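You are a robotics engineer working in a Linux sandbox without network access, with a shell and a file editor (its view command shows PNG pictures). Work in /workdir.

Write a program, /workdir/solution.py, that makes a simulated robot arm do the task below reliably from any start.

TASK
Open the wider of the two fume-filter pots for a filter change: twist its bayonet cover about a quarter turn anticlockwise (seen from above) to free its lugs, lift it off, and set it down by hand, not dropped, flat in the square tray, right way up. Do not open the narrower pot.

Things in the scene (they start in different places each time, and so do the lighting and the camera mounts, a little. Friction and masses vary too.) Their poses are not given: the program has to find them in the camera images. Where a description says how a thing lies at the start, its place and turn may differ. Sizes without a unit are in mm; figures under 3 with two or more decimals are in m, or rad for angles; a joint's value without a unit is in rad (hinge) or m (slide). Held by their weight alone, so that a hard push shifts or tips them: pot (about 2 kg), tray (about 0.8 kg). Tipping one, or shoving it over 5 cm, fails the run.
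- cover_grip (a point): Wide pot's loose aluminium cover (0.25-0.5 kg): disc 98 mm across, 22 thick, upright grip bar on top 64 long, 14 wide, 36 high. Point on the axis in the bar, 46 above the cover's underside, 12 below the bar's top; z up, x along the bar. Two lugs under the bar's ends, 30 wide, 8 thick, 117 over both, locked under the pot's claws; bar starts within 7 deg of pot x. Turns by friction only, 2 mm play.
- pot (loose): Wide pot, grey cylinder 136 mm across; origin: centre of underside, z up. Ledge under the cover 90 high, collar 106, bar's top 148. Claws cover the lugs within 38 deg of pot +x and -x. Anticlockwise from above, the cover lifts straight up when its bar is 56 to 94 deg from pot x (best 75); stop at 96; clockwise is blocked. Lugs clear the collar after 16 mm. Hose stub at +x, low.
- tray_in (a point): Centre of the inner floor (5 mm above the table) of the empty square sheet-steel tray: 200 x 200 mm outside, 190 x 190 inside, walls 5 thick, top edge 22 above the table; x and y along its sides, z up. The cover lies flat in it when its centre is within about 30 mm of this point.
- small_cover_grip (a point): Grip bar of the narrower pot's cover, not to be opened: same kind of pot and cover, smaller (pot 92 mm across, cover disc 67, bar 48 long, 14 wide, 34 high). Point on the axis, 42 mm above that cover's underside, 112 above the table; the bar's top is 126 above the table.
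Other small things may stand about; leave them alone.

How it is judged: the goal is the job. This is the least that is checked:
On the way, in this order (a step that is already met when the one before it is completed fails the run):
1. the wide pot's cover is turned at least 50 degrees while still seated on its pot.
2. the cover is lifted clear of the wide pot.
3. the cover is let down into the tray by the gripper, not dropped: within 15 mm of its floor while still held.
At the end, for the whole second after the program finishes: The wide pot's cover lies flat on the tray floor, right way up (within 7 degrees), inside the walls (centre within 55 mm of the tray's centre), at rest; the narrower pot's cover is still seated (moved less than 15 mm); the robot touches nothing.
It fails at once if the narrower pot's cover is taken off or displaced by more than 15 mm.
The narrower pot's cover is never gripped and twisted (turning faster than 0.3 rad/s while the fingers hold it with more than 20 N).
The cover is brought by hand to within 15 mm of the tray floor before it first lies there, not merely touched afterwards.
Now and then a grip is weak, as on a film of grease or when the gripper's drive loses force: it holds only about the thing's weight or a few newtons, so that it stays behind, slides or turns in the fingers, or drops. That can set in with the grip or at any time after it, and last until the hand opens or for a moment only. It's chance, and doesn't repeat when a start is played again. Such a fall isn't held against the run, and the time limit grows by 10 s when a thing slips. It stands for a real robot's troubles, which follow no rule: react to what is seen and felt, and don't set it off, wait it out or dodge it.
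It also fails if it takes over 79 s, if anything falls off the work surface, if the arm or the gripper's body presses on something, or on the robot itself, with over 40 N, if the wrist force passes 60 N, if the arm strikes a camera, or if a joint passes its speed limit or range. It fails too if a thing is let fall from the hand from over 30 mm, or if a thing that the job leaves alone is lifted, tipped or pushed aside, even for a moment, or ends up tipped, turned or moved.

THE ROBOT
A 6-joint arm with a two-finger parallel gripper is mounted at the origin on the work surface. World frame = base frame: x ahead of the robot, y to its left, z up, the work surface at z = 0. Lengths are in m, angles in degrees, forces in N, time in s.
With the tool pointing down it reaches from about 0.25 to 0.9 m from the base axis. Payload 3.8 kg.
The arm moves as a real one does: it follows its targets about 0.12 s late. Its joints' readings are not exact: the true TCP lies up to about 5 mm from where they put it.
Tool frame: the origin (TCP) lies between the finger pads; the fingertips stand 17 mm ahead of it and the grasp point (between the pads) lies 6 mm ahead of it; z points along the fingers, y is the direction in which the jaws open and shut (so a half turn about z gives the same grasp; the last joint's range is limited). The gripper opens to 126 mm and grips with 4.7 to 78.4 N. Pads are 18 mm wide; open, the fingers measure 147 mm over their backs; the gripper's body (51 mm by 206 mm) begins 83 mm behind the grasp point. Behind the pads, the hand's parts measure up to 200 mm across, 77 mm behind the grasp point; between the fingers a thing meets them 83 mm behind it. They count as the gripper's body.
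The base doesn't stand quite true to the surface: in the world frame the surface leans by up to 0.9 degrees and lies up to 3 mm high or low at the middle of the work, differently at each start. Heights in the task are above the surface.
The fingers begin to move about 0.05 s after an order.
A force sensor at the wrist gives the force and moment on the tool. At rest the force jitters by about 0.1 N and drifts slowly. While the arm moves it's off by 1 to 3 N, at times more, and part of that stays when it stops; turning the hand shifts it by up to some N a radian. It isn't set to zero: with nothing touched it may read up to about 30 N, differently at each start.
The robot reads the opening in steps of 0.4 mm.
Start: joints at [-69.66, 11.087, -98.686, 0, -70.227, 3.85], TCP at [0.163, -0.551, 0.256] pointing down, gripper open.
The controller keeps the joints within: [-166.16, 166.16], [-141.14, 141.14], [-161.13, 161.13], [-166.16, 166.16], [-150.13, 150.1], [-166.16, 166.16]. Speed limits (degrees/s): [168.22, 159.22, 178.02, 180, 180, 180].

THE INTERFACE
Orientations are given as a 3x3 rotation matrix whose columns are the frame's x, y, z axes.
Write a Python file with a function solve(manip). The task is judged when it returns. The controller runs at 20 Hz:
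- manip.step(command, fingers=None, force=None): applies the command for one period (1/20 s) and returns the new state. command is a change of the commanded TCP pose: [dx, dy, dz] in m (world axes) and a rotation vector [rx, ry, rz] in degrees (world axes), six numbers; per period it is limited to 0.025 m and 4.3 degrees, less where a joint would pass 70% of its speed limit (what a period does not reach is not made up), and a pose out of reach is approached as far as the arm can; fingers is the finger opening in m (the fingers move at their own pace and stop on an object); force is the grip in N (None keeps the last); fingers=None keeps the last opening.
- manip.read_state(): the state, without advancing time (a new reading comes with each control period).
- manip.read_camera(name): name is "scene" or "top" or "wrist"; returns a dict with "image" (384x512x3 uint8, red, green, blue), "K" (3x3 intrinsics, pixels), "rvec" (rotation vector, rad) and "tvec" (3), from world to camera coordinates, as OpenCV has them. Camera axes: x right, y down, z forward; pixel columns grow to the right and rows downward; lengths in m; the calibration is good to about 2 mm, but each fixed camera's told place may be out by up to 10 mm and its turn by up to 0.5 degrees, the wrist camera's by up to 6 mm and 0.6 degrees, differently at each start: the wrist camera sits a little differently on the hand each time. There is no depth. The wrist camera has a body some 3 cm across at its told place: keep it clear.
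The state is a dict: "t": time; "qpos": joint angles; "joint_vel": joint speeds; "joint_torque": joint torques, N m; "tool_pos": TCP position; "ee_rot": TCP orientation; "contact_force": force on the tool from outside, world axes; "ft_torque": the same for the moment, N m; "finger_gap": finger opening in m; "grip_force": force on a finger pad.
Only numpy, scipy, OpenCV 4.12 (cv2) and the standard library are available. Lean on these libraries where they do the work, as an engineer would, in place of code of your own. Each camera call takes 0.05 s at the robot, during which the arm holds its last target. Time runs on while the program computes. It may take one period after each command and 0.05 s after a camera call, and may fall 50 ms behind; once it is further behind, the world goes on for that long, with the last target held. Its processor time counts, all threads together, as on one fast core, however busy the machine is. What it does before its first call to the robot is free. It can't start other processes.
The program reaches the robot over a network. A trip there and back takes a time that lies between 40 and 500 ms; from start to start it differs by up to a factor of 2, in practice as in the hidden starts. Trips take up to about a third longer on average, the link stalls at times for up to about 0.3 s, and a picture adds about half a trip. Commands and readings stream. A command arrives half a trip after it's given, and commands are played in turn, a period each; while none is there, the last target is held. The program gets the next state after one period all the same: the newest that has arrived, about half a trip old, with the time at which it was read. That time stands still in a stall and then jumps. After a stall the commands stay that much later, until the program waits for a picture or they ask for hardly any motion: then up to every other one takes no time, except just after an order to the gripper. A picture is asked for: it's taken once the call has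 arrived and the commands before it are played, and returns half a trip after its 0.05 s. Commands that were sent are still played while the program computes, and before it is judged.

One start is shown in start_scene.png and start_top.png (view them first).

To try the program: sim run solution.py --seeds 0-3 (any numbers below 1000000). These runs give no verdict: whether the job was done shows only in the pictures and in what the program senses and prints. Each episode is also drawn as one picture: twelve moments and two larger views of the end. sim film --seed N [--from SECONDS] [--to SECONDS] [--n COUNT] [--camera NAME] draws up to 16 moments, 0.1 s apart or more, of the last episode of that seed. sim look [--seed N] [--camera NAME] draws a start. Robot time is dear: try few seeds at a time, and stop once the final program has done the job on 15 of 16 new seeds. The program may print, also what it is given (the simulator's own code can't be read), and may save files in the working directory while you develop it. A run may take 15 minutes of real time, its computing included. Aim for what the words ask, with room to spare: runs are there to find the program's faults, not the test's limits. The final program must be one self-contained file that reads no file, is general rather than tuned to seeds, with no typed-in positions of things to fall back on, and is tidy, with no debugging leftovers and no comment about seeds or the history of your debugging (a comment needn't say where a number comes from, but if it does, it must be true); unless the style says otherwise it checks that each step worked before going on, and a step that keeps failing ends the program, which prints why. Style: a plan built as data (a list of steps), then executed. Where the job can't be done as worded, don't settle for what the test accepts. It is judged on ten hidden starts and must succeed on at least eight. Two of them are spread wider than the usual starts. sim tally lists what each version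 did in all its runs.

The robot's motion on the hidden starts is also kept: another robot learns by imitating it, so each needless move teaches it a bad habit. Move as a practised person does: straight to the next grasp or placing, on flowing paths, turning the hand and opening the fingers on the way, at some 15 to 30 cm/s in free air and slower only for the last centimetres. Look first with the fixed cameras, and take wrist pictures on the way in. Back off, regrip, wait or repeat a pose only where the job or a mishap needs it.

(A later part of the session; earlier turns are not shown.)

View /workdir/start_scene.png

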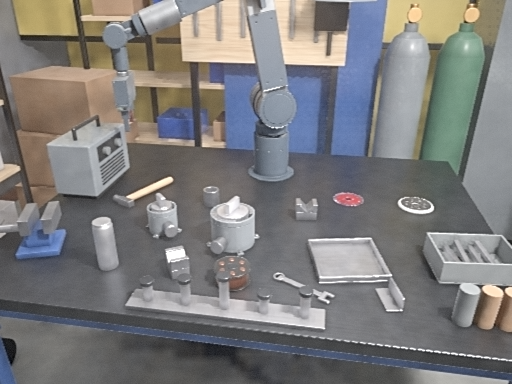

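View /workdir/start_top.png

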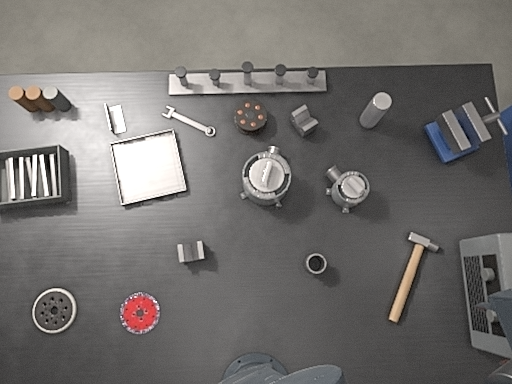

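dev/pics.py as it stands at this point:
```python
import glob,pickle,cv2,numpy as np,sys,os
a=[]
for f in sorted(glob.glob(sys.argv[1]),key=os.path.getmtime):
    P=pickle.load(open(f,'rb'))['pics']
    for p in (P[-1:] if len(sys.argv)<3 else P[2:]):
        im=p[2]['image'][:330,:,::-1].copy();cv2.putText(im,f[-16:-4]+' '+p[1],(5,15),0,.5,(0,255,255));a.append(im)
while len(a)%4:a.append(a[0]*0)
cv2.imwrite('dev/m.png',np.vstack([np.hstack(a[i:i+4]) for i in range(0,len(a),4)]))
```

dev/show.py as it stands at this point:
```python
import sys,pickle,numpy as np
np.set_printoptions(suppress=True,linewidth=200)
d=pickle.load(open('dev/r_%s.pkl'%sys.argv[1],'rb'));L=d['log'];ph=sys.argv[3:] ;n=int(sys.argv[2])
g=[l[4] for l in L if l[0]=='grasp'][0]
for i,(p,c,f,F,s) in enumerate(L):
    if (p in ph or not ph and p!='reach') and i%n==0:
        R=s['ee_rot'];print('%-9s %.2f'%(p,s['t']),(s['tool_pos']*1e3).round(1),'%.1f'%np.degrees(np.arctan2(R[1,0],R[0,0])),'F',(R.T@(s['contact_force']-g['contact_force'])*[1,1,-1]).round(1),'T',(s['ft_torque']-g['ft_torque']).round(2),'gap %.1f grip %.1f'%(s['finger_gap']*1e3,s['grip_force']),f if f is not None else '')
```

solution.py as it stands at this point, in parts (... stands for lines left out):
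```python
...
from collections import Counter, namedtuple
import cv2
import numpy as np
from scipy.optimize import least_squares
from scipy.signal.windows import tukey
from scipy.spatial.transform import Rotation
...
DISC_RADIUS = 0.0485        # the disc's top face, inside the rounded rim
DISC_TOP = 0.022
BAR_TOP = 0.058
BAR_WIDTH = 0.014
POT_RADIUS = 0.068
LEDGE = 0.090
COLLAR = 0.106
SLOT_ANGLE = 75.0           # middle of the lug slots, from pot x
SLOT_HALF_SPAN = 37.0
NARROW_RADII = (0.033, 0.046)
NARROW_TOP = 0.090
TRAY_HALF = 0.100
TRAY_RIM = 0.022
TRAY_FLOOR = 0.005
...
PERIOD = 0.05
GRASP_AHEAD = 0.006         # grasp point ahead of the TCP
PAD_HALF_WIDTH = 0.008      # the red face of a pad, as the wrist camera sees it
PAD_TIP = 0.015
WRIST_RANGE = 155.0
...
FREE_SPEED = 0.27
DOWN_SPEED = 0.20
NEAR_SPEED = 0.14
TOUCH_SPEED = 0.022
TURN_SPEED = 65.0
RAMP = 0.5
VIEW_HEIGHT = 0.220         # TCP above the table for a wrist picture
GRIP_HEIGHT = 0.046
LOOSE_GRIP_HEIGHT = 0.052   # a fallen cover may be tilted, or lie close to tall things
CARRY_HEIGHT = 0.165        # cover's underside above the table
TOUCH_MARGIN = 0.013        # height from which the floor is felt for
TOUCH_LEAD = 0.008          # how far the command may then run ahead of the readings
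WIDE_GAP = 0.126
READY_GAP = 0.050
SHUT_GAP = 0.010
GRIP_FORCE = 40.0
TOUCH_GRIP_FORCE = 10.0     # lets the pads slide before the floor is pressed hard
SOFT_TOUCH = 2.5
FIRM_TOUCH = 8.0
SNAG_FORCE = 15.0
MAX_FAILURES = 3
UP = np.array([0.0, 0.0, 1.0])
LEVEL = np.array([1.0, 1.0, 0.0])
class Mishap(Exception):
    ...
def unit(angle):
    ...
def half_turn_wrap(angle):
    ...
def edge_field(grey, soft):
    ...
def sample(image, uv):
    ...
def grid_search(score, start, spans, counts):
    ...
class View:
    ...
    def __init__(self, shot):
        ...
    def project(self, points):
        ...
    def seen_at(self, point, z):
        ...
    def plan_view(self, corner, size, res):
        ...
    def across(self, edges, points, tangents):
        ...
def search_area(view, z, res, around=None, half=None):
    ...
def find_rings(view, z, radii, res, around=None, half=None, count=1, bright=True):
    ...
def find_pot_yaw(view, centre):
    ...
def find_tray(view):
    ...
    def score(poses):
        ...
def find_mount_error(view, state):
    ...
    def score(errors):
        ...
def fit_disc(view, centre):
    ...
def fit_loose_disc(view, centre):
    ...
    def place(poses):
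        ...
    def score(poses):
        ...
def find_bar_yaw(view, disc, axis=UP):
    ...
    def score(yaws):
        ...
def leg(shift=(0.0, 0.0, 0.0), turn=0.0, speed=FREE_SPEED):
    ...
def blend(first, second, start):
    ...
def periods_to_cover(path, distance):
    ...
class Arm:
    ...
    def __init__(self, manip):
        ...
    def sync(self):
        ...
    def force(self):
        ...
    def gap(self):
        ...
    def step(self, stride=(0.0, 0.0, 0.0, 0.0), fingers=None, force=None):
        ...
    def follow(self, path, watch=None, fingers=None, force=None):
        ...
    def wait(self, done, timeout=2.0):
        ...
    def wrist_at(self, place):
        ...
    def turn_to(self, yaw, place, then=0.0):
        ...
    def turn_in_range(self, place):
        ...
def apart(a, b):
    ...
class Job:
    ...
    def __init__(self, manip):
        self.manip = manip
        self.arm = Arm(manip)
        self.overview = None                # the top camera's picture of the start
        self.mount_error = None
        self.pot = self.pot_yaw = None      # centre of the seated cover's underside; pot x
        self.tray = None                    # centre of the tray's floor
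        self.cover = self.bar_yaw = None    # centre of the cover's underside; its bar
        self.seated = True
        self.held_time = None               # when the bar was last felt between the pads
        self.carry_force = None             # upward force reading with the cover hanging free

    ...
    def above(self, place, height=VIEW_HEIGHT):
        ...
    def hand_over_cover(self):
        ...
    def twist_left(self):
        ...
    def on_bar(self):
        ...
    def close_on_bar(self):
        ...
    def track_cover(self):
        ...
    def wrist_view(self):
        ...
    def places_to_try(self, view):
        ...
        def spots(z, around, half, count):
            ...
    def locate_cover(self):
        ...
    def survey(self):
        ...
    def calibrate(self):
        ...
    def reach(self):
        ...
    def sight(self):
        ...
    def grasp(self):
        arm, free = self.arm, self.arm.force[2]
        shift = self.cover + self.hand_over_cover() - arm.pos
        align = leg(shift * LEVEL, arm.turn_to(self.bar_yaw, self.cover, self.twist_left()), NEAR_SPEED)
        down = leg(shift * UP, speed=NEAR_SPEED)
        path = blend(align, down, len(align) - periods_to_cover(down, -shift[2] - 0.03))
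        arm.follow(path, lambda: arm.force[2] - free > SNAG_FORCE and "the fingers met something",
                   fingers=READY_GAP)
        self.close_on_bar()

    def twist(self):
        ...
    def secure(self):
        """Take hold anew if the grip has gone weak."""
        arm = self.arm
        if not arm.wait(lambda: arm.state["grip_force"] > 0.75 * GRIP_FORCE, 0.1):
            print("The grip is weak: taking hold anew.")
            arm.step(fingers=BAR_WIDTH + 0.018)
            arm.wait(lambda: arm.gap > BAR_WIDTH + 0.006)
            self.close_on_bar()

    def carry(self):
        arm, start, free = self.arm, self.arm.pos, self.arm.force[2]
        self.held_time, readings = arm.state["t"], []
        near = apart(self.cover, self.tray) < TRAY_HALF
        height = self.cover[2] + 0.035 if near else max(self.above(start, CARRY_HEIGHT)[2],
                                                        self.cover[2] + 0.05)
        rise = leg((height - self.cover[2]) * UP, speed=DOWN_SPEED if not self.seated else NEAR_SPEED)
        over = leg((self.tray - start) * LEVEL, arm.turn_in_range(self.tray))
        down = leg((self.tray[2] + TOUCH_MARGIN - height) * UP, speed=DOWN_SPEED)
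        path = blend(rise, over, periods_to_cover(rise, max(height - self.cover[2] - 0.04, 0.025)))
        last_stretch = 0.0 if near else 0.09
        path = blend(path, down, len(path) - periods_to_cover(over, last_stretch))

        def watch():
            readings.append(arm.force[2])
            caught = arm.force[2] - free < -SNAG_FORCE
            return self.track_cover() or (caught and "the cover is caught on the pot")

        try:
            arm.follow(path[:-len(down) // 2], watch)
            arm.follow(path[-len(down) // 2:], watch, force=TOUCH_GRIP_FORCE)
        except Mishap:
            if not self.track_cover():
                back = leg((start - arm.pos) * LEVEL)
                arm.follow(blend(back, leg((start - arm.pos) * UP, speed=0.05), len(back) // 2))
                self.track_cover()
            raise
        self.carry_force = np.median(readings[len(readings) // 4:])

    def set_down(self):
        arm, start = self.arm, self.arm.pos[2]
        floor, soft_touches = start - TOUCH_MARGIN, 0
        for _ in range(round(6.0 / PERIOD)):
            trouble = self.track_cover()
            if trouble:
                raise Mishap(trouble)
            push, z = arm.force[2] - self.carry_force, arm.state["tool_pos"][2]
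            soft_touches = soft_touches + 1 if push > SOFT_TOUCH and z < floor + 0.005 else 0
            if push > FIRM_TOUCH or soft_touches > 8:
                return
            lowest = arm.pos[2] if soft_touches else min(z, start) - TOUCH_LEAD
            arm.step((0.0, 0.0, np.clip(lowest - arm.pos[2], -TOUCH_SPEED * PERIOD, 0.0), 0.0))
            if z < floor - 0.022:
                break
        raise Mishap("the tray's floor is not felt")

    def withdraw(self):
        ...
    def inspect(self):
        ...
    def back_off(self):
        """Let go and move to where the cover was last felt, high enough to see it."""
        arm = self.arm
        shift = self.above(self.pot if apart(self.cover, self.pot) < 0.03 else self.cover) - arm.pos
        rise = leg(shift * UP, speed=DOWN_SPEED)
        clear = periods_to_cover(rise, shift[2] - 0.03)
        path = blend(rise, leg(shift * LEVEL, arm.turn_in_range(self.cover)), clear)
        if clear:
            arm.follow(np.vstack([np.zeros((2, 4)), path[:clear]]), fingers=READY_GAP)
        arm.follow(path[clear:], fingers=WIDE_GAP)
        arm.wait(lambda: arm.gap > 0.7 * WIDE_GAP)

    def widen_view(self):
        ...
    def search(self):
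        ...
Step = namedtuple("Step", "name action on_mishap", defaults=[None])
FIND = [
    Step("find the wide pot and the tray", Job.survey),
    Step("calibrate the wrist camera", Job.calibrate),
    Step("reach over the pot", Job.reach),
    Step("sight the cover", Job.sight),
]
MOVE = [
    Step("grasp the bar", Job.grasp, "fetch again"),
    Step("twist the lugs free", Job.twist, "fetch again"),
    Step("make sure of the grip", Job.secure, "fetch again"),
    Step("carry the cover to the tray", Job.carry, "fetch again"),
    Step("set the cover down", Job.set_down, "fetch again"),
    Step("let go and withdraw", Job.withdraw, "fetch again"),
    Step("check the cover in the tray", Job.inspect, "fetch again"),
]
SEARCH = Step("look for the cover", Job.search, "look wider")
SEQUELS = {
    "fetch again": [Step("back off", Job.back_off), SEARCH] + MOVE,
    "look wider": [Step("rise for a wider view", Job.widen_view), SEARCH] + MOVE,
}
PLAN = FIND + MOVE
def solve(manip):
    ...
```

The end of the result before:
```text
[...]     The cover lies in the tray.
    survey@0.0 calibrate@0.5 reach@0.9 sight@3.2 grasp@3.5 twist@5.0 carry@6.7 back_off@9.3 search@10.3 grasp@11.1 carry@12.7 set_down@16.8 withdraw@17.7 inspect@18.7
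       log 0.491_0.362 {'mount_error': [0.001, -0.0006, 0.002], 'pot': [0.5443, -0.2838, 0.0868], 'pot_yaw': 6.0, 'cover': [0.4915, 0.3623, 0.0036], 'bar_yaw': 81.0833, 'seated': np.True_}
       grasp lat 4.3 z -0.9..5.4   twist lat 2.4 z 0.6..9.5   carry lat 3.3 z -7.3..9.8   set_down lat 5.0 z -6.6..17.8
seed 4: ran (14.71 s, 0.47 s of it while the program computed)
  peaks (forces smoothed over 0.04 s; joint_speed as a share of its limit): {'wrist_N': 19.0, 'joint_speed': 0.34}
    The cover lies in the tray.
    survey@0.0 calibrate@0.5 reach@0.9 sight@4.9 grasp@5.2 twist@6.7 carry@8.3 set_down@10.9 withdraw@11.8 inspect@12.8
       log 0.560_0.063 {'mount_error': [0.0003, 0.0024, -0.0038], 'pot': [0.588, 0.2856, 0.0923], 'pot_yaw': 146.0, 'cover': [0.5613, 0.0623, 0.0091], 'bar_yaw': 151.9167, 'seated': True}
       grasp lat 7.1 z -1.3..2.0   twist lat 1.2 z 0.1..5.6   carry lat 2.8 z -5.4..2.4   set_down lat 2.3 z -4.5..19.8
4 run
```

```bash
cd /workdir; cat > dev/ed.py <<'E'
s=open('solution.py').read()
def rep(a,b):
    global s
    assert s.count(a)==1,a
    s=s.replace(a,b)
def between(a,b,new):
    global s
    i=s.index(a);j=s.index(b,i) if b else len(s)
    s=s[:i]+new+s[j:]
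def save(): open('solution.py','w').write(s)
E
python3 - <<'E'
exec(open('dev/ed.py').read())
rep("        self.carry_force = None             # upward force reading with the cover hanging free\n","        self.empty_force = None             # upward force reading with the hand empty\n        self.carry_force = None             # and with the cover hanging free\n")
rep("        arm, free = self.arm, self.arm.force[2]\n        shift = self.cover","        arm = self.arm\n        self.empty_force = arm.force[2]\n        shift = self.cover")
rep('''        arm.follow(path, lambda: arm.force[2] - free > SNAG_FORCE and "the fingers met something",
                   fingers=READY_GAP)''','''        arm.follow(path, lambda: arm.force[2] - self.empty_force > SNAG_FORCE
                   and "the fingers met something", fingers=READY_GAP)''')
rep("arm, start, free = self.arm, self.arm.pos, self.arm.force[2]","arm, start = self.arm, self.arm.pos")
rep("caught = arm.force[2] - free <","caught = arm.force[2] - self.empty_force <")
save()
E
rm dev/r_*; cat solution.py dev/wrap.py > dev/run.py; sim run dev/run.py --seeds 20-27 | grep -v -e drawn -e printed;python3 dev/pics.py 'dev/r_*'
```

View /workdir/dev/m.png

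```text
seed 20: ran (17.25 s, 0.3 s of it while the program computed)
  peaks (forces smoothed over 0.04 s; joint_speed as a share of its limit): {'wrist_N': 21.74, 'joint_speed': 0.34}
    The cover lies in the tray.
    survey@0.0 calibrate@0.5 reach@1.0 sight@5.2 grasp@5.7 twist@7.4 carry@9.0 set_down@13.3 withdraw@14.1 inspect@15.1
       log 0.530_-0.317 {'mount_error': [0.0006, -0.0006, 0.0032], 'pot': [0.4622, 0.3917, 0.0861], 'pot_yaw': 1.0, 'cover': [0.5303, -0.3179, 0.0086], 'bar_yaw': 5.8333, 'seated': True}
       grasp lat 2.0 z -0.4..2.1   twist lat 2.6 z 2.4..10.9   carry lat 4.1 z -5.8..12.1   set_down lat 3.4 z -4.6..20.5
seed 21: ran (14.72 s, 0.57 s of it while the program computed)
  peaks (forces smoothed over 0.04 s; joint_speed as a share of its limit): {'wrist_N': 20.39, 'joint_speed': 0.35}
    The cover lies in the tray.
    survey@0.0 calibrate@0.6 reach@0.9 sight@4.5 grasp@4.9 twist@6.4 carry@8.1 set_down@11.0 withdraw@11.8 inspect@12.8
       log 0.542_-0.221 {'mount_error': [0.0006, 0.0014, 0.0009], 'pot': [0.6989, 0.0573, 0.0891], 'pot_yaw': 146.0, 'cover': [0.5416, -0.2221, 0.0084], 'bar_yaw': 146.6667, 'seated': True}
       grasp lat 2.9 z -1.0..1.6   twist lat 1.8 z 2.0..5.9   carry lat 6.3 z -8.2..7.2   set_down lat 5.0 z -4.8..14.0
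seed 22: ran (16.0 s, 0.5 s of it while the program computed)
  peaks (forces smoothed over 0.04 s; joint_speed as a share of its limit): {'wrist_N': 22.01, 'joint_speed': 0.35}
    The grip is weak: taking hold anew.
    The cover lies in the tray.
    survey@0.0 calibrate@0.5 reach@1.0 sight@4.2 grasp@4.7 twist@6.3 secure@8.0 carry@8.9 set_down@11.9 withdraw@13.0 inspect@14.0
       log 0.577_-0.296 {'mount_error': [0.0002, -0.0018, -0.0022], 'pot': [0.5594, 0.0537, 0.0882], 'pot_yaw': 13.0, 'cover': [0.5772, -0.297, 0.0053], 'bar_yaw': 13.3333, 'seated': True}
       grasp lat 1.8 z -0.7..1.0   twist lat 1.1 z -0.2..2.0   carry lat 3.1 z -6.6..0.3   set_down lat 3.9 z -5.2..22.0
seed 23: ran (17.22 s, 0.48 s of it while the program computed)
  peaks (forces smoothed over 0.04 s; joint_speed as a share of its limit): {'wrist_N': 20.23, 'joint_speed': 0.35}
    The cover lies in the tray.
    survey@0.0 calibrate@0.6 reach@1.2 sight@5.6 grasp@6.2 twist@7.9 carry@9.6 set_down@12.9 withdraw@14.1 inspect@15.1
       log 0.642_-0.031 {'mount_error': [0.0002, -0.0024, 0.0036], 'pot': [0.5649, 0.4049, 0.0904], 'pot_yaw': 149.0, 'cover': [0.6428, -0.0327, 0.0102], 'bar_yaw': 150.5, 'seated': True}
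       grasp lat 1.4 z -1.2..2.4   twist lat 2.3 z 1.7..7.2   carry lat 5.7 z -8.0..8.6   set_down lat 2.5 z -5.7..11.9
seed 24: ran (15.66 s, 0.23 s of it while the program computed)
  peaks (forces smoothed over 0.04 s; joint_speed as a share of its limit): {'wrist_N': 19.49, 'joint_speed': 0.34}
    The cover lies in the tray.
    survey@0.0 calibrate@0.4 reach@0.8 sight@4.8 grasp@5.2 twist@6.7 carry@8.4 set_down@11.6 withdraw@12.8 inspect@13.8
       log 0.471_-0.036 {'mount_error': [0.0053, 0.0056, -0.0004], 'pot': [0.421, 0.3481, 0.0932], 'pot_yaw': 0.0, 'cover': [0.4712, -0.0363, 0.004], 'bar_yaw': 178.75, 'seated': True}
       grasp lat 1.4 z -0.6..1.8   twist lat 2.9 z -0.0..10.2   carry lat 6.3 z -8.1..10.0   set_down lat 1.2 z -5.4..6.2
seed 25: ran (13.86 s, 0.31 s of it while the program computed)
  peaks (forces smoothed over 0.04 s; joint_speed as a share of its limit): {'wrist_N': 18.0, 'joint_speed': 0.34}
    The cover lies in the tray.
    survey@0.0 calibrate@0.4 reach@0.8 sight@3.7 grasp@4.0 twist@5.6 carry@7.3 set_down@10.0 withdraw@11.0 inspect@12.0
       log 0.467_0.209 {'mount_error': [0.005, -0.0026, -0.0004], 'pot': [0.5347, -0.0466, 0.0907], 'pot_yaw': 169.0, 'cover': [0.4675, 0.2094, 0.0053], 'bar_yaw': 171.8333, 'seated': True}
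       grasp lat 1.1 z -0.4..1.2   twist lat 1.5 z 0.8..8.9   carry lat 5.2 z -6.9..9.4   set_down lat 1.8 z -5.3..18.4
seed 26: ran (14.26 s, 0.23 s of it while the program computed)
  peaks (forces smoothed over 0.04 s; joint_speed as a share of its limit): {'wrist_N': 21.9, 'joint_speed': 0.46}
    The cover lies in the tray.
    survey@0.0 calibrate@0.4 reach@0.7 sight@2.9 grasp@3.2 twist@4.7 carry@6.3 set_down@10.3 withdraw@11.5 inspect@12.5
       log 0.501_0.360 {'mount_error': [0.0019, -0.0045, 0.0009], 'pot': [0.4776, -0.2503, 0.0885], 'pot_yaw': 16.0, 'cover': [0.5008, 0.3599, 0.0017], 'bar_yaw': 21.0, 'seated': True}
       grasp lat 2.1 z -0.7..1.0   twist lat 7.7 z -0.1..14.4   carry lat 7.9 z -8.4..14.8   set_down lat 4.9 z -5.2..21.5
seed 27: ran (15.11 s, 0.33 s of it while the program computed)
  peaks (forces smoothed over 0.04 s; joint_speed as a share of its limit): {'wrist_N': 22.15, 'joint_speed': 0.35}
    The cover lies in the tray.
    survey@0.0 calibrate@0.5 reach@1.0 sight@4.6 grasp@5.1 twist@6.7 carry@8.3 set_down@10.9 withdraw@12.1 inspect@13.1
       log 0.600_-0.007 {'mount_error': [-0.0031, 0.001, -0.0018], 'pot': [0.5177, 0.2108, 0.0929], 'pot_yaw': 166.0, 'cover': [0.5997, -0.0076, 0.007], 'bar_yaw': 169.5833, 'seated': True}
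       grasp lat 1.0 z -0.7..2.6   twist lat 1.7 z -0.1..5.3   carry lat 3.6 z -5.3..7.3   set_down lat 2.5 z -4.0..13.2
8 run
```

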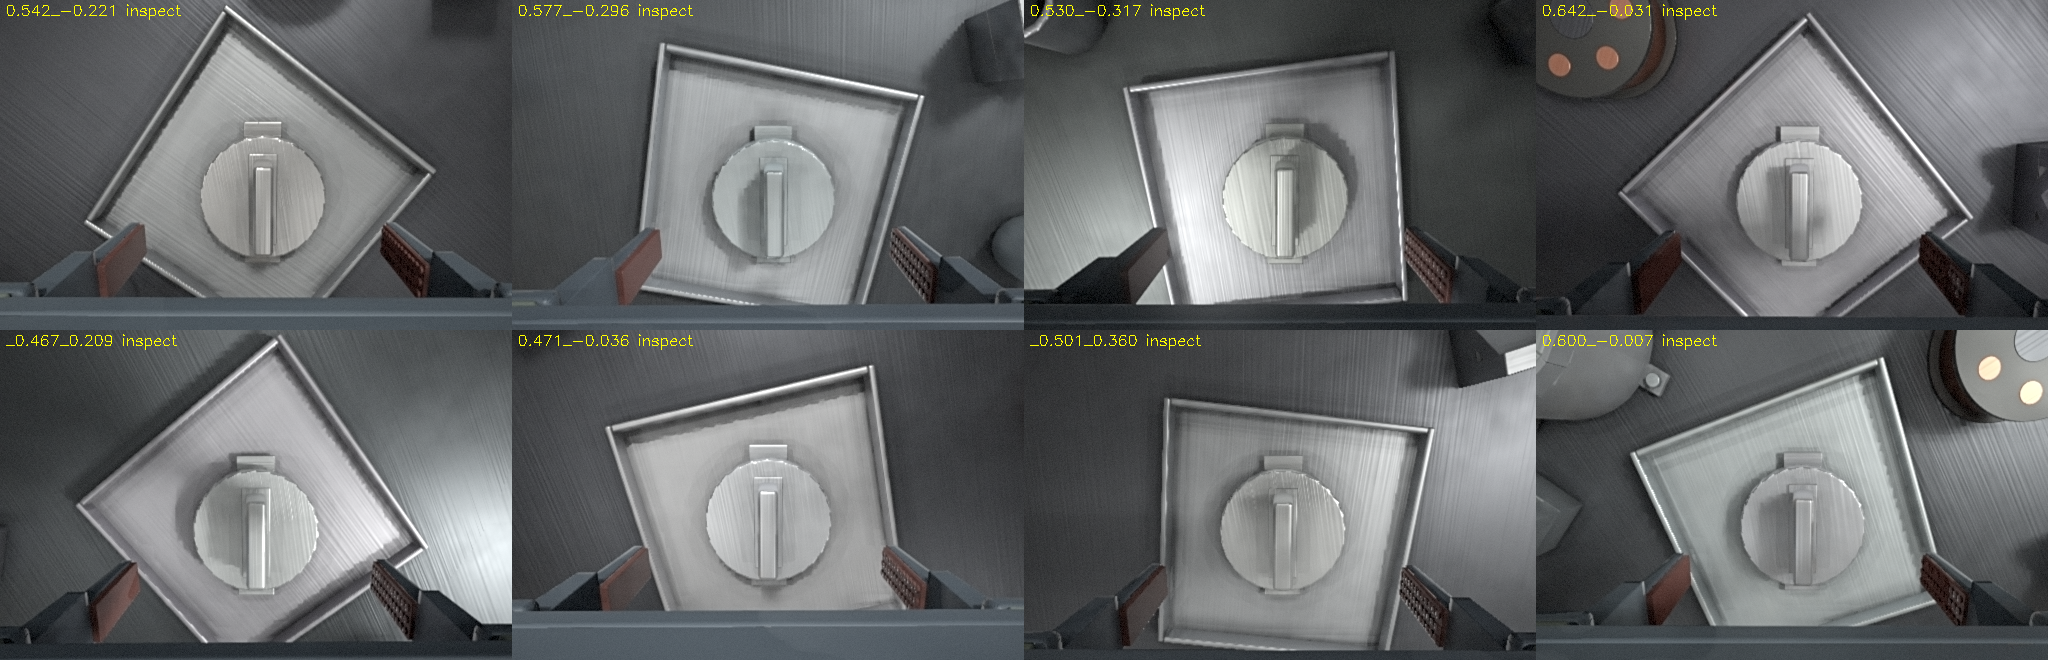

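```bash
cd /workdir; python3 dev/show.py 0.501_0.360 2 twist carry | head -36; python3 dev/show.py 0.471_-0.036 3 twist;  python3 dev/show.py 0.471_-0.036 1 set_down withdraw | head -45; python3 dev/show.py 0.577_-0.296 2 twist secure
```

```text
twist     4.78 [ 478.4 -251.2  141.9] -159.0 F [ 0.1  0.1 -0.1] T [-0.12 -0.04 -0.01] gap 13.7 grip 40.0 
twist     4.88 [ 478.4 -251.2  141.9] -159.0 F [-0.2  0.5  0.5] T [-0.06 -0.06 -0.01] gap 13.7 grip 40.0 
twist     4.97 [ 478.3 -251.2  141.9] -159.0 F [-0.2  0.5  0.5] T [-0.07 -0.07 -0.  ] gap 13.7 grip 40.0 
twist     5.08 [ 478.3 -251.2  141.9] -158.7 F [-0.1  0.   6. ] T [-0.18 -0.08 -0.11] gap 13.7 grip 40.0 
twist     5.17 [ 478.3 -251.2  141.9] -157.5 F [-0.   0.4  6.5] T [-0.16 -0.01 -0.13] gap 13.7 grip 40.0 
twist     5.28 [ 478.3 -251.2  141.9] -154.7 F [ 0.2 -0.1  6.6] T [-0.16  0.01 -0.12] gap 13.7 grip 40.0 
twist     5.38 [ 478.3 -251.2  141.9] -150.3 F [0.4 0.  7.1] T [-0.15  0.02 -0.13] gap 13.7 grip 40.0 
twist     5.47 [ 478.3 -251.2  141.9] -144.8 F [ 0.3 -0.1  7.3] T [-0.13  0.04 -0.12] gap 13.7 grip 40.0 
twist     5.58 [ 478.3 -251.2  141.9] -138.8 F [0.7 0.5 7.1] T [-0.12  0.06 -0.12] gap 13.7 grip 40.0 
twist     5.67 [ 478.3 -251.2  141.9] -132.7 F [0.9 0.2 6.8] T [-0.13  0.09 -0.12] gap 13.7 grip 40.0 
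twist     5.78 [ 478.2 -251.2  141.9] -126.5 F [0.  1.6 8. ] T [ 0.06  0.39 -0.16] gap 13.7 grip 40.0 
twist     5.88 [ 478.1 -251.1  141.9] -120.4 F [ 0.6  7.2 14.4] T [ 0.61  1.4  -0.27] gap 13.7 grip 40.0 
twist     5.97 [ 478.1 -251.1  141.9] -114.2 F [-0.3  7.7 13.9] T [ 0.6   1.44 -0.26] gap 13.7 grip 40.0 
twist     6.08 [ 478.1 -251.1  141.9] -108.0 F [-0.6  6.4 11.9] T [ 0.5   1.27 -0.23] gap 13.7 grip 40.0 
twist     6.17 [ 478.1 -251.1  141.9] -102.0 F [-1.6  5.3 11.6] T [ 0.44  1.2  -0.22] gap 13.7 grip 40.0 
twist     6.28 [ 478.1 -251.1  141.9] -96.6 F [-2.   5.6 12.2] T [ 0.42  1.23 -0.21] gap 13.7 grip 40.1 
carry     6.38 [ 478.1 -251.1  141.9] -92.7 F [-3.4  7.1 14.8] T [ 0.63  1.65 -0.24] gap 13.7 grip 40.1 
carry     6.47 [ 478.1 -251.1  141.9] -90.3 F [-2.7  5.9 13.2] T [ 0.48  1.43 -0.2 ] gap 13.7 grip 40.1 
carry     6.58 [ 478.1 -251.1  141.9] -89.4 F [-3.4  6.7 13.7] T [ 0.56  1.56 -0.22] gap 13.7 grip 40.1 
carry     6.67 [ 478.1 -251.1  141.9] -89.1 F [-3.5  6.7 14. ] T [ 0.58  1.6  -0.23] gap 13.7 grip 40.1 
carry     6.78 [ 478.  -251.1  141.9] -89.0 F [-0.9  1.3  8.6] T [ 0.05  0.44 -0.08] gap 13.7 grip 40.0 
carry     6.88 [ 475.6 -250.   142.7] -89.0 F [-0.2  0.3 -5.6] T [-0.04 -0.16  0.06] gap 13.7 grip 40.0 
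carry     6.97 [ 473.5 -249.1  150.5] -89.0 F [-0.8 -2.  -6.3] T [ 0.14 -0.72  0.05] gap 13.7 grip 40.0 
carry     7.08 [ 475.  -249.7  165.9] -89.0 F [ 0.1 -1.2 -3.8] T [-0.02 -0.15  0.04] gap 13.7 grip 40.0 
carry     7.17 [ 477.2 -250.7  182.4] -89.0 F [ 0.2 -0.7 -3. ] T [-0.04 -0.21  0.05] gap 13.7 grip 40.0 
carry     7.28 [ 477.1 -248.7  196.2] -89.4 F [ 2.4  0.2 -3.6] T [-0.22 -0.13  0.05] gap 13.7 grip 40.0 
carry     7.38 [ 478.4 -237.9  207.3] -89.5 F [ 0.8  1.4 -3.5] T [-0.15 -0.02  0.06] gap 13.7 grip 40.0 
carry     7.47 [ 482.7 -219.2  216.6] -89.4 F [ 1.4 -0.2 -3.2] T [-0.14 -0.21  0.06] gap 13.7 grip 40.0 
carry     7.58 [ 484.1 -194.5  220.2] -89.3 F [ 0.5  0.4 -3.8] T [-0.05 -0.14  0.04] gap 13.7 grip 40.0 
carry     7.67 [ 484.5 -167.9  220.7] -89.2 F [-0.4  0.  -3.5] T [ 0.   -0.12  0.05] gap 13.7 grip 40.0 
carry     7.78 [ 485.1 -141.3  220.5] -89.2 F [-0.2 -0.3 -4.7] T [-0.   -0.12  0.05] gap 13.7 grip 40.0 
carry     7.88 [ 485.9 -115.   220.5] -89.2 F [-0.9 -0.6 -4. ] T [ 0.   -0.12  0.06] gap 13.7 grip 40.0 
carry     7.97 [486.9 -88.7 220.6] -89.2 F [-0.1  0.2 -4.8] T [-0.01 -0.13  0.05] gap 13.7 grip 40.0 
carry     8.07 [487.8 -62.5 220.6] -89.2 F [-0.2 -1.1 -3.5] T [-0.02 -0.14  0.06] gap 13.7 grip 40.0 
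carry     8.18 [488.8 -36.3 220.6] -89.2 F [ 0.1 -0.  -3.6] T [ 0.   -0.13  0.06] gap 13.7 grip 40.0 
carry     8.28 [489.8 -10.1 220.6] -89.2 F [ 0.5  0.3 -3.6] T [-0.02 -0.17  0.06] gap 13.7 grip 40.0 
twist     6.88 [421.1 348.3 145.7] -1.2 F [0.4 1.8 3.1] T [-0.06 -0.01  0.07] gap 13.7 grip 39.9 
twist     7.03 [421.1 348.3 145.7] -1.2 F [0.4 1.7 3.2] T [-0.06 -0.01  0.07] gap 13.7 grip 39.9 
twist     7.17 [421.2 348.4 145.7] -0.4 F [1.7 0.6 1.4] T [ 0.28 -0.21 -0.04] gap 13.7 grip 39.9 
twist     7.33 [421.1 348.4 145.7] 3.6 F [1.2 0.  0.5] T [ 0.24 -0.2  -0.05] gap 13.7 grip 39.9 
twist     7.47 [421.1 348.3 145.7] 11.0 F [ 0.7  0.7 -0. ] T [ 0.16 -0.2  -0.03] gap 13.7 grip 39.9 
twist     7.62 [421.1 348.3 145.7] 19.9 F [0.7 0.5 0.3] T [ 0.05 -0.24 -0.05] gap 13.7 grip 39.9 
twist     7.78 [421.  348.3 145.6] 29.2 F [ 0.3 -0.1  5. ] T [ 0.   -0.24 -0.1 ] gap 13.7 grip 39.9 
twist     7.92 [421.  348.3 145.6] 38.4 F [-0.4  0.9  6.3] T [-0.2  -0.34 -0.1 ] gap 13.7 grip 39.9 
twist     8.07 [421.1 348.2 145.7] 47.7 F [-0.2  1.7  6.6] T [-0.37 -0.5  -0.12] gap 13.7 grip 40.0 
twist     8.22 [421.1 348.3 145.7] 56.9 F [-1.3  1.9  7.4] T [-0.47 -0.59 -0.13] gap 13.7 grip 40.0 
twist     8.38 [421.1 348.3 145.7] 65.6 F [-1.8  1.3  8.8] T [-0.52 -0.68 -0.16] gap 13.7 grip 40.1 
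set_down  11.62 [472.6 -37.9  93.2] 74.8 F [-0.2 -0.1 -4.9] T [-0.06 -0.04 -0.05] gap 14.0 grip 10.0 
set_down  11.68 [472.6 -37.9  87.4] 74.8 F [ 0.2  1.2 -4.6] T [-0.07 -0.08 -0.05] gap 14.0 grip 10.0 
set_down  11.72 [472.3 -37.9  82.6] 74.8 F [ 0.6  0.5 -5. ] T [-0.06 -0.07 -0.05] gap 14.0 grip 10.0 
set_down  11.78 [471.9 -37.9  79. ] 74.8 F [-0.3  0.5 -5.4] T [-0.06 -0.05 -0.05] gap 14.0 grip 10.0 
set_down  11.82 [471.5 -37.9  76.8] 74.8 F [-0.1  1.2 -5. ] T [-0.06 -0.03 -0.04] gap 14.0 grip 10.0 
set_down  11.88 [471.5 -37.9  75.5] 74.8 F [ 0.1  0.6 -4.3] T [-0.07 -0.03 -0.04] gap 14.0 grip 10.0 
set_down  11.93 [471.8 -37.9  74.5] 74.8 F [ 0.1  0.8 -3.7] T [-0.07 -0.06 -0.05] gap 14.0 grip 10.0 
set_down  11.97 [472.1 -37.9  73.5] 74.8 F [ 0.   0.6 -3.9] T [-0.07 -0.07 -0.04] gap 14.0 grip 10.0 
set_down  12.03 [472.1 -37.9  72.4] 74.8 F [-0.1  0.7 -4.5] T [-0.07 -0.08 -0.04] gap 14.0 grip 10.0 
set_down  12.07 [472.  -37.9  71. ] 74.8 F [-0.1  0.6 -4.1] T [-0.06 -0.06 -0.04] gap 14.0 grip 10.0 
set_down  12.12 [471.7 -37.9  69.6] 74.8 F [ 0.2  0.3 -4.5] T [-0.05 -0.06 -0.05] gap 14.0 grip 10.0 
set_down  12.18 [471.5 -37.9  68.2] 74.8 F [-0.2  0.4 -4.1] T [-0.06 -0.06 -0.05] gap 14.0 grip 10.0 
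set_down  12.22 [471.2 -37.8  66.9] 74.8 F [ 0.   0.4 -4.3] T [-0.07 -0.06 -0.04] gap 14.0 grip 10.0 
set_down  12.28 [471.  -37.5  66. ] 74.9 F [ 0.   0.4 -4.3] T [-0.08 -0.05 -0.06] gap 14.0 grip 10.0 
set_down  12.32 [471.  -37.2  65.4] 74.9 F [ 0.4  0.3 -4. ] T [-0.06 -0.04 -0.04] gap 14.0 grip 10.0 
set_down  12.38 [471.2 -36.9  65. ] 74.9 F [ 0.3  0.4 -4.1] T [-0.06 -0.06 -0.04] gap 14.0 grip 10.0 
set_down  12.43 [471.5 -36.7  64.3] 75.0 F [ 0.   0.4 -3.9] T [-0.06 -0.08 -0.05] gap 14.0 grip 10.0 
set_down  12.47 [471.5 -36.5  63.3] 75.0 F [ 0.2  0.8 -4.1] T [-0.06 -0.07 -0.05] gap 14.0 grip 10.0 
set_down  12.53 [471.5 -36.4  62.2] 75.0 F [ 0.2  0.8 -4.2] T [-0.06 -0.07 -0.05] gap 14.0 grip 10.0 
set_down  12.57 [471.4 -36.4  61. ] 75.0 F [ 0.2  0.7 -4.2] T [-0.07 -0.06 -0.05] gap 14.0 grip 10.0 
set_down  12.62 [471.3 -36.3  59.7] 75.0 F [ 0.1  0.2 -3.9] T [-0.07 -0.05 -0.05] gap 14.0 grip 10.0 
set_down  12.68 [471.1 -36.3  58.6] 75.0 F [-0.   0.3 -3.8] T [-0.06 -0.07 -0.06] gap 14.0 grip 10.0 
set_down  12.72 [471.1 -36.3  57.6] 75.0 F [ 0.   0.5 -4.2] T [-0.06 -0.06 -0.05] gap 14.0 grip 10.0 
set_down  12.78 [471.1 -36.3  56.7] 75.0 F [-0.2  0.6 -4.2] T [-0.06 -0.05 -0.05] gap 14.0 grip 10.0 
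set_down  12.82 [471.2 -36.3  56. ] 75.0 F [-0.1 -0.6  6.2] T [-0.05 -0.02 -0.06] gap 14.0 grip 10.0 
withdraw  12.88 [471.4 -36.3  55.6] 75.0 F [ 0.  -2.9 19.5] T [ 0.08  0.51 -0.07] gap 14.0 grip 10.0 0.126
withdraw  12.93 [471.6 -36.3  55. ] 75.0 F [-0.5 -3.7 19.8] T [-0.03  0.73 -0.05] gap 14.0 grip 10.0 
withdraw  12.97 [472.  -36.3  54.2] 75.0 F [-0.4 -4.1 19.5] T [ 0.01  0.75 -0.05] gap 14.0 grip 10.0 
withdraw  13.03 [472.3 -36.3  53.3] 75.0 F [-0.4 -3.8 19.1] T [ 0.06  0.75 -0.05] gap 14.0 grip 10.0 
withdraw  13.07 [472.6 -36.3  52.4] 75.0 F [-0.3 -3.7 19.6] T [ 0.07  0.73 -0.05] gap 14.0 grip 10.0 
withdraw  13.12 [472.8 -36.3  51.1] 75.0 F [-0.2  0.1  0.2] T [-0.08 -0.05 -0.06] gap 17.7 grip 0.0 
withdraw  13.18 [472.2 -36.3  50. ] 75.0 F [ 0.  -0.  -0.3] T [-0.07 -0.01 -0.05] gap 26.2 grip 0.0 
withdraw  13.22 [471.5 -36.3  49.3] 75.0 F [-0.1  0.6  0.1] T [-0.07 -0.02 -0.03] gap 36.5 grip 0.0 
withdraw  13.28 [471.2 -36.3  49.1] 75.0 F [0.  0.7 0.6] T [-0.07 -0.04 -0.05] gap 47.6 grip 0.0 
withdraw  13.32 [471.2 -36.3  49.1] 75.0 F [0.1 0.9 0.5] T [-0.08 -0.05 -0.04] gap 58.7 grip 0.0 
withdraw  13.38 [471.2 -36.3  49.1] 75.0 F [ 0.2  0.7 -0. ] T [-0.07 -0.04 -0.04] gap 69.7 grip 0.0 
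withdraw  13.43 [470.1 -36.3  50.1] 75.0 F [ 0.3  1.6 -0.2] T [-0.08 -0.1  -0.05] gap 81.2 grip 0.0 
withdraw  13.47 [468.  -36.3  52.8] 75.0 F [-0.1  1.4 -0.3] T [-0.06 -0.06 -0.05] gap 92.3 grip 0.0 
withdraw  13.53 [466.2 -36.3  57.5] 75.0 F [-0.   0.6 -1.2] T [-0.06 -0.03 -0.04] gap 103.7 grip 0.0 
withdraw  13.57 [465.5 -36.3  64.2] 75.0 F [-0.3 -0.6 -1.1] T [-0.06 -0.   -0.06] gap 114.8 grip 0.0 
withdraw  13.62 [466.2 -36.3  72.5] 75.0 F [ 0.2  0.1 -0.3] T [-0.05 -0.05 -0.05] gap 122.1 grip 0.0 
withdraw  13.68 [467.4 -36.3  81.5] 75.0 F [0.1 0.3 0.2] T [-0.07 -0.07 -0.05] gap 124.7 grip 0.0 
withdraw  13.72 [468.3 -36.3  90.4] 75.0 F [0.5 0.2 0.5] T [-0.07 -0.07 -0.05] gap 125.5 grip 0.0 
withdraw  13.78 [468.9 -36.3  98.9] 75.0 F [0.  0.6 1.3] T [-0.07 -0.06 -0.05] gap 125.8 grip 0.0 
withdraw  13.82 [469.3 -36.3 106.5] 75.0 F [-0.7  1.2  1.9] T [-0.08 -0.05 -0.04] gap 125.8 grip 0.0 
twist     6.41 [559.9  53.  141.5] 13.3 F [ 0.1 -0.7  1.1] T [ 0.01 -0.04  0.  ] gap 13.7 grip 40.0 
twist     6.51 [559.9  53.  141.5] 13.3 F [ 0.1 -1.1  1.1] T [ 0.07 -0.01  0.01] gap 14.0 grip 19.4 
twist     6.61 [559.9  53.  141.5] 13.3 F [ 0.1 -1.1  1.1] T [ 0.08 -0.02  0.  ] gap 14.0 grip 17.6 
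twist     6.71 [559.9  53.  141.5] 13.5 F [-0.2 -0.2  0.9] T [-0.13 -0.01 -0.04] gap 14.0 grip 17.6 
twist     6.81 [559.9  53.  141.5] 14.6 F [0.1 0.5 2. ] T [-0.14 -0.08 -0.07] gap 14.0 grip 17.6 
twist     6.91 [559.5  52.9 141.2] 17.1 F [-0.1  0.1  1.3] T [-0.14 -0.05 -0.04] gap 14.0 grip 17.6 
twist     7.01 [559.4  52.9 141.1] 21.3 F [0.2 0.3 1.7] T [-0.13 -0.07 -0.03] gap 14.0 grip 17.6 
twist     7.11 [559.4  52.9 141.1] 26.9 F [-0.1 -0.   1.9] T [-0.11 -0.11  0.01] gap 14.0 grip 17.6 
twist     7.21 [559.4  52.9 141.1] 33.0 F [-0.3  0.   0.9] T [-0.11 -0.15  0.03] gap 14.0 grip 17.6 
twist     7.31 [559.4  52.9 141.1] 39.2 F [ 0.1 -0.2  1. ] T [-0.09 -0.18  0.06] gap 14.0 grip 17.6 
twist     7.41 [559.4  52.9 141.1] 45.5 F [0.4 0.5 0.4] T [-0.07 -0.2   0.07] gap 14.0 grip 17.6 
twist     7.51 [559.4  52.9 141.1] 51.8 F [-0.2 -0.2  1.1] T [-0.06 -0.24  0.1 ] gap 14.0 grip 17.6 
twist     7.61 [559.4  52.9 141.1] 58.1 F [-0.1 -0.4  0.5] T [-0.03 -0.25  0.12] gap 14.0 grip 17.6 
twist     7.71 [559.4  52.9 141.1] 64.4 F [ 0.6 -0.2  0.4] T [ 0.   -0.27  0.16] gap 14.0 grip 17.6 
twist     7.81 [559.4  52.9 141.1] 70.7 F [ 0.4 -0.6  0.5] T [ 0.03 -0.29  0.17] gap 14.0 grip 17.6 
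twist     7.91 [559.4  52.9 141.1] 76.7 F [ 0.3  0.3 -0.2] T [ 0.07 -0.31  0.18] gap 14.0 grip 17.6 
secure    8.01 [559.4  52.9 141.1] 81.8 F [0.2 0.2 0.8] T [ 0.09 -0.32  0.19] gap 14.0 grip 17.6 
secure    8.11 [559.4  52.9 141.1] 85.3 F [ 0.4 -0.4  0.1] T [ 0.1  -0.33  0.22] gap 14.0 grip 17.6 0.032
secure    8.21 [559.4  52.9 141.1] 87.1 F [ 0.3 -0.1  0.3] T [ 0.12 -0.33  0.21] gap 14.0 grip 17.6 
secure    8.31 [559.4  52.9 141.1] 87.8 F [0.3 0.3 0.4] T [ 0.13 -0.34  0.19] gap 14.0 grip 17.6 
secure    8.41 [559.4  52.9 141.1] 88.0 F [0.2 0.2 0.1] T [ 0.07 -0.47  0.24] gap 19.9 grip 0.0 
secure    8.51 [559.4  52.9 141.1] 88.0 F [ 0.2  0.  -0.1] T [ 0.07 -0.46  0.24] gap 30.6 grip 0.0 0.01
secure    8.61 [559.4  52.9 141.1] 88.0 F [ 0.2  0.  -0.1] T [ 0.06 -0.47  0.25] gap 31.7 grip 0.0 
secure    8.71 [559.4  52.9 141.1] 88.0 F [ 0.1 -0.  -0.1] T [ 0.06 -0.47  0.24] gap 32.1 grip 0.0 
secure    8.81 [559.4  52.9 141.1] 88.0 F [ 0.2  0.  -0.1] T [ 0.07 -0.46  0.25] gap 25.8 grip 0.0 
secure    8.91 [559.4  52.9 141.1] 88.0 F [ 0.3 -0.   0.1] T [ 0.1  -0.35  0.25] gap 13.7 grip 40.0
```

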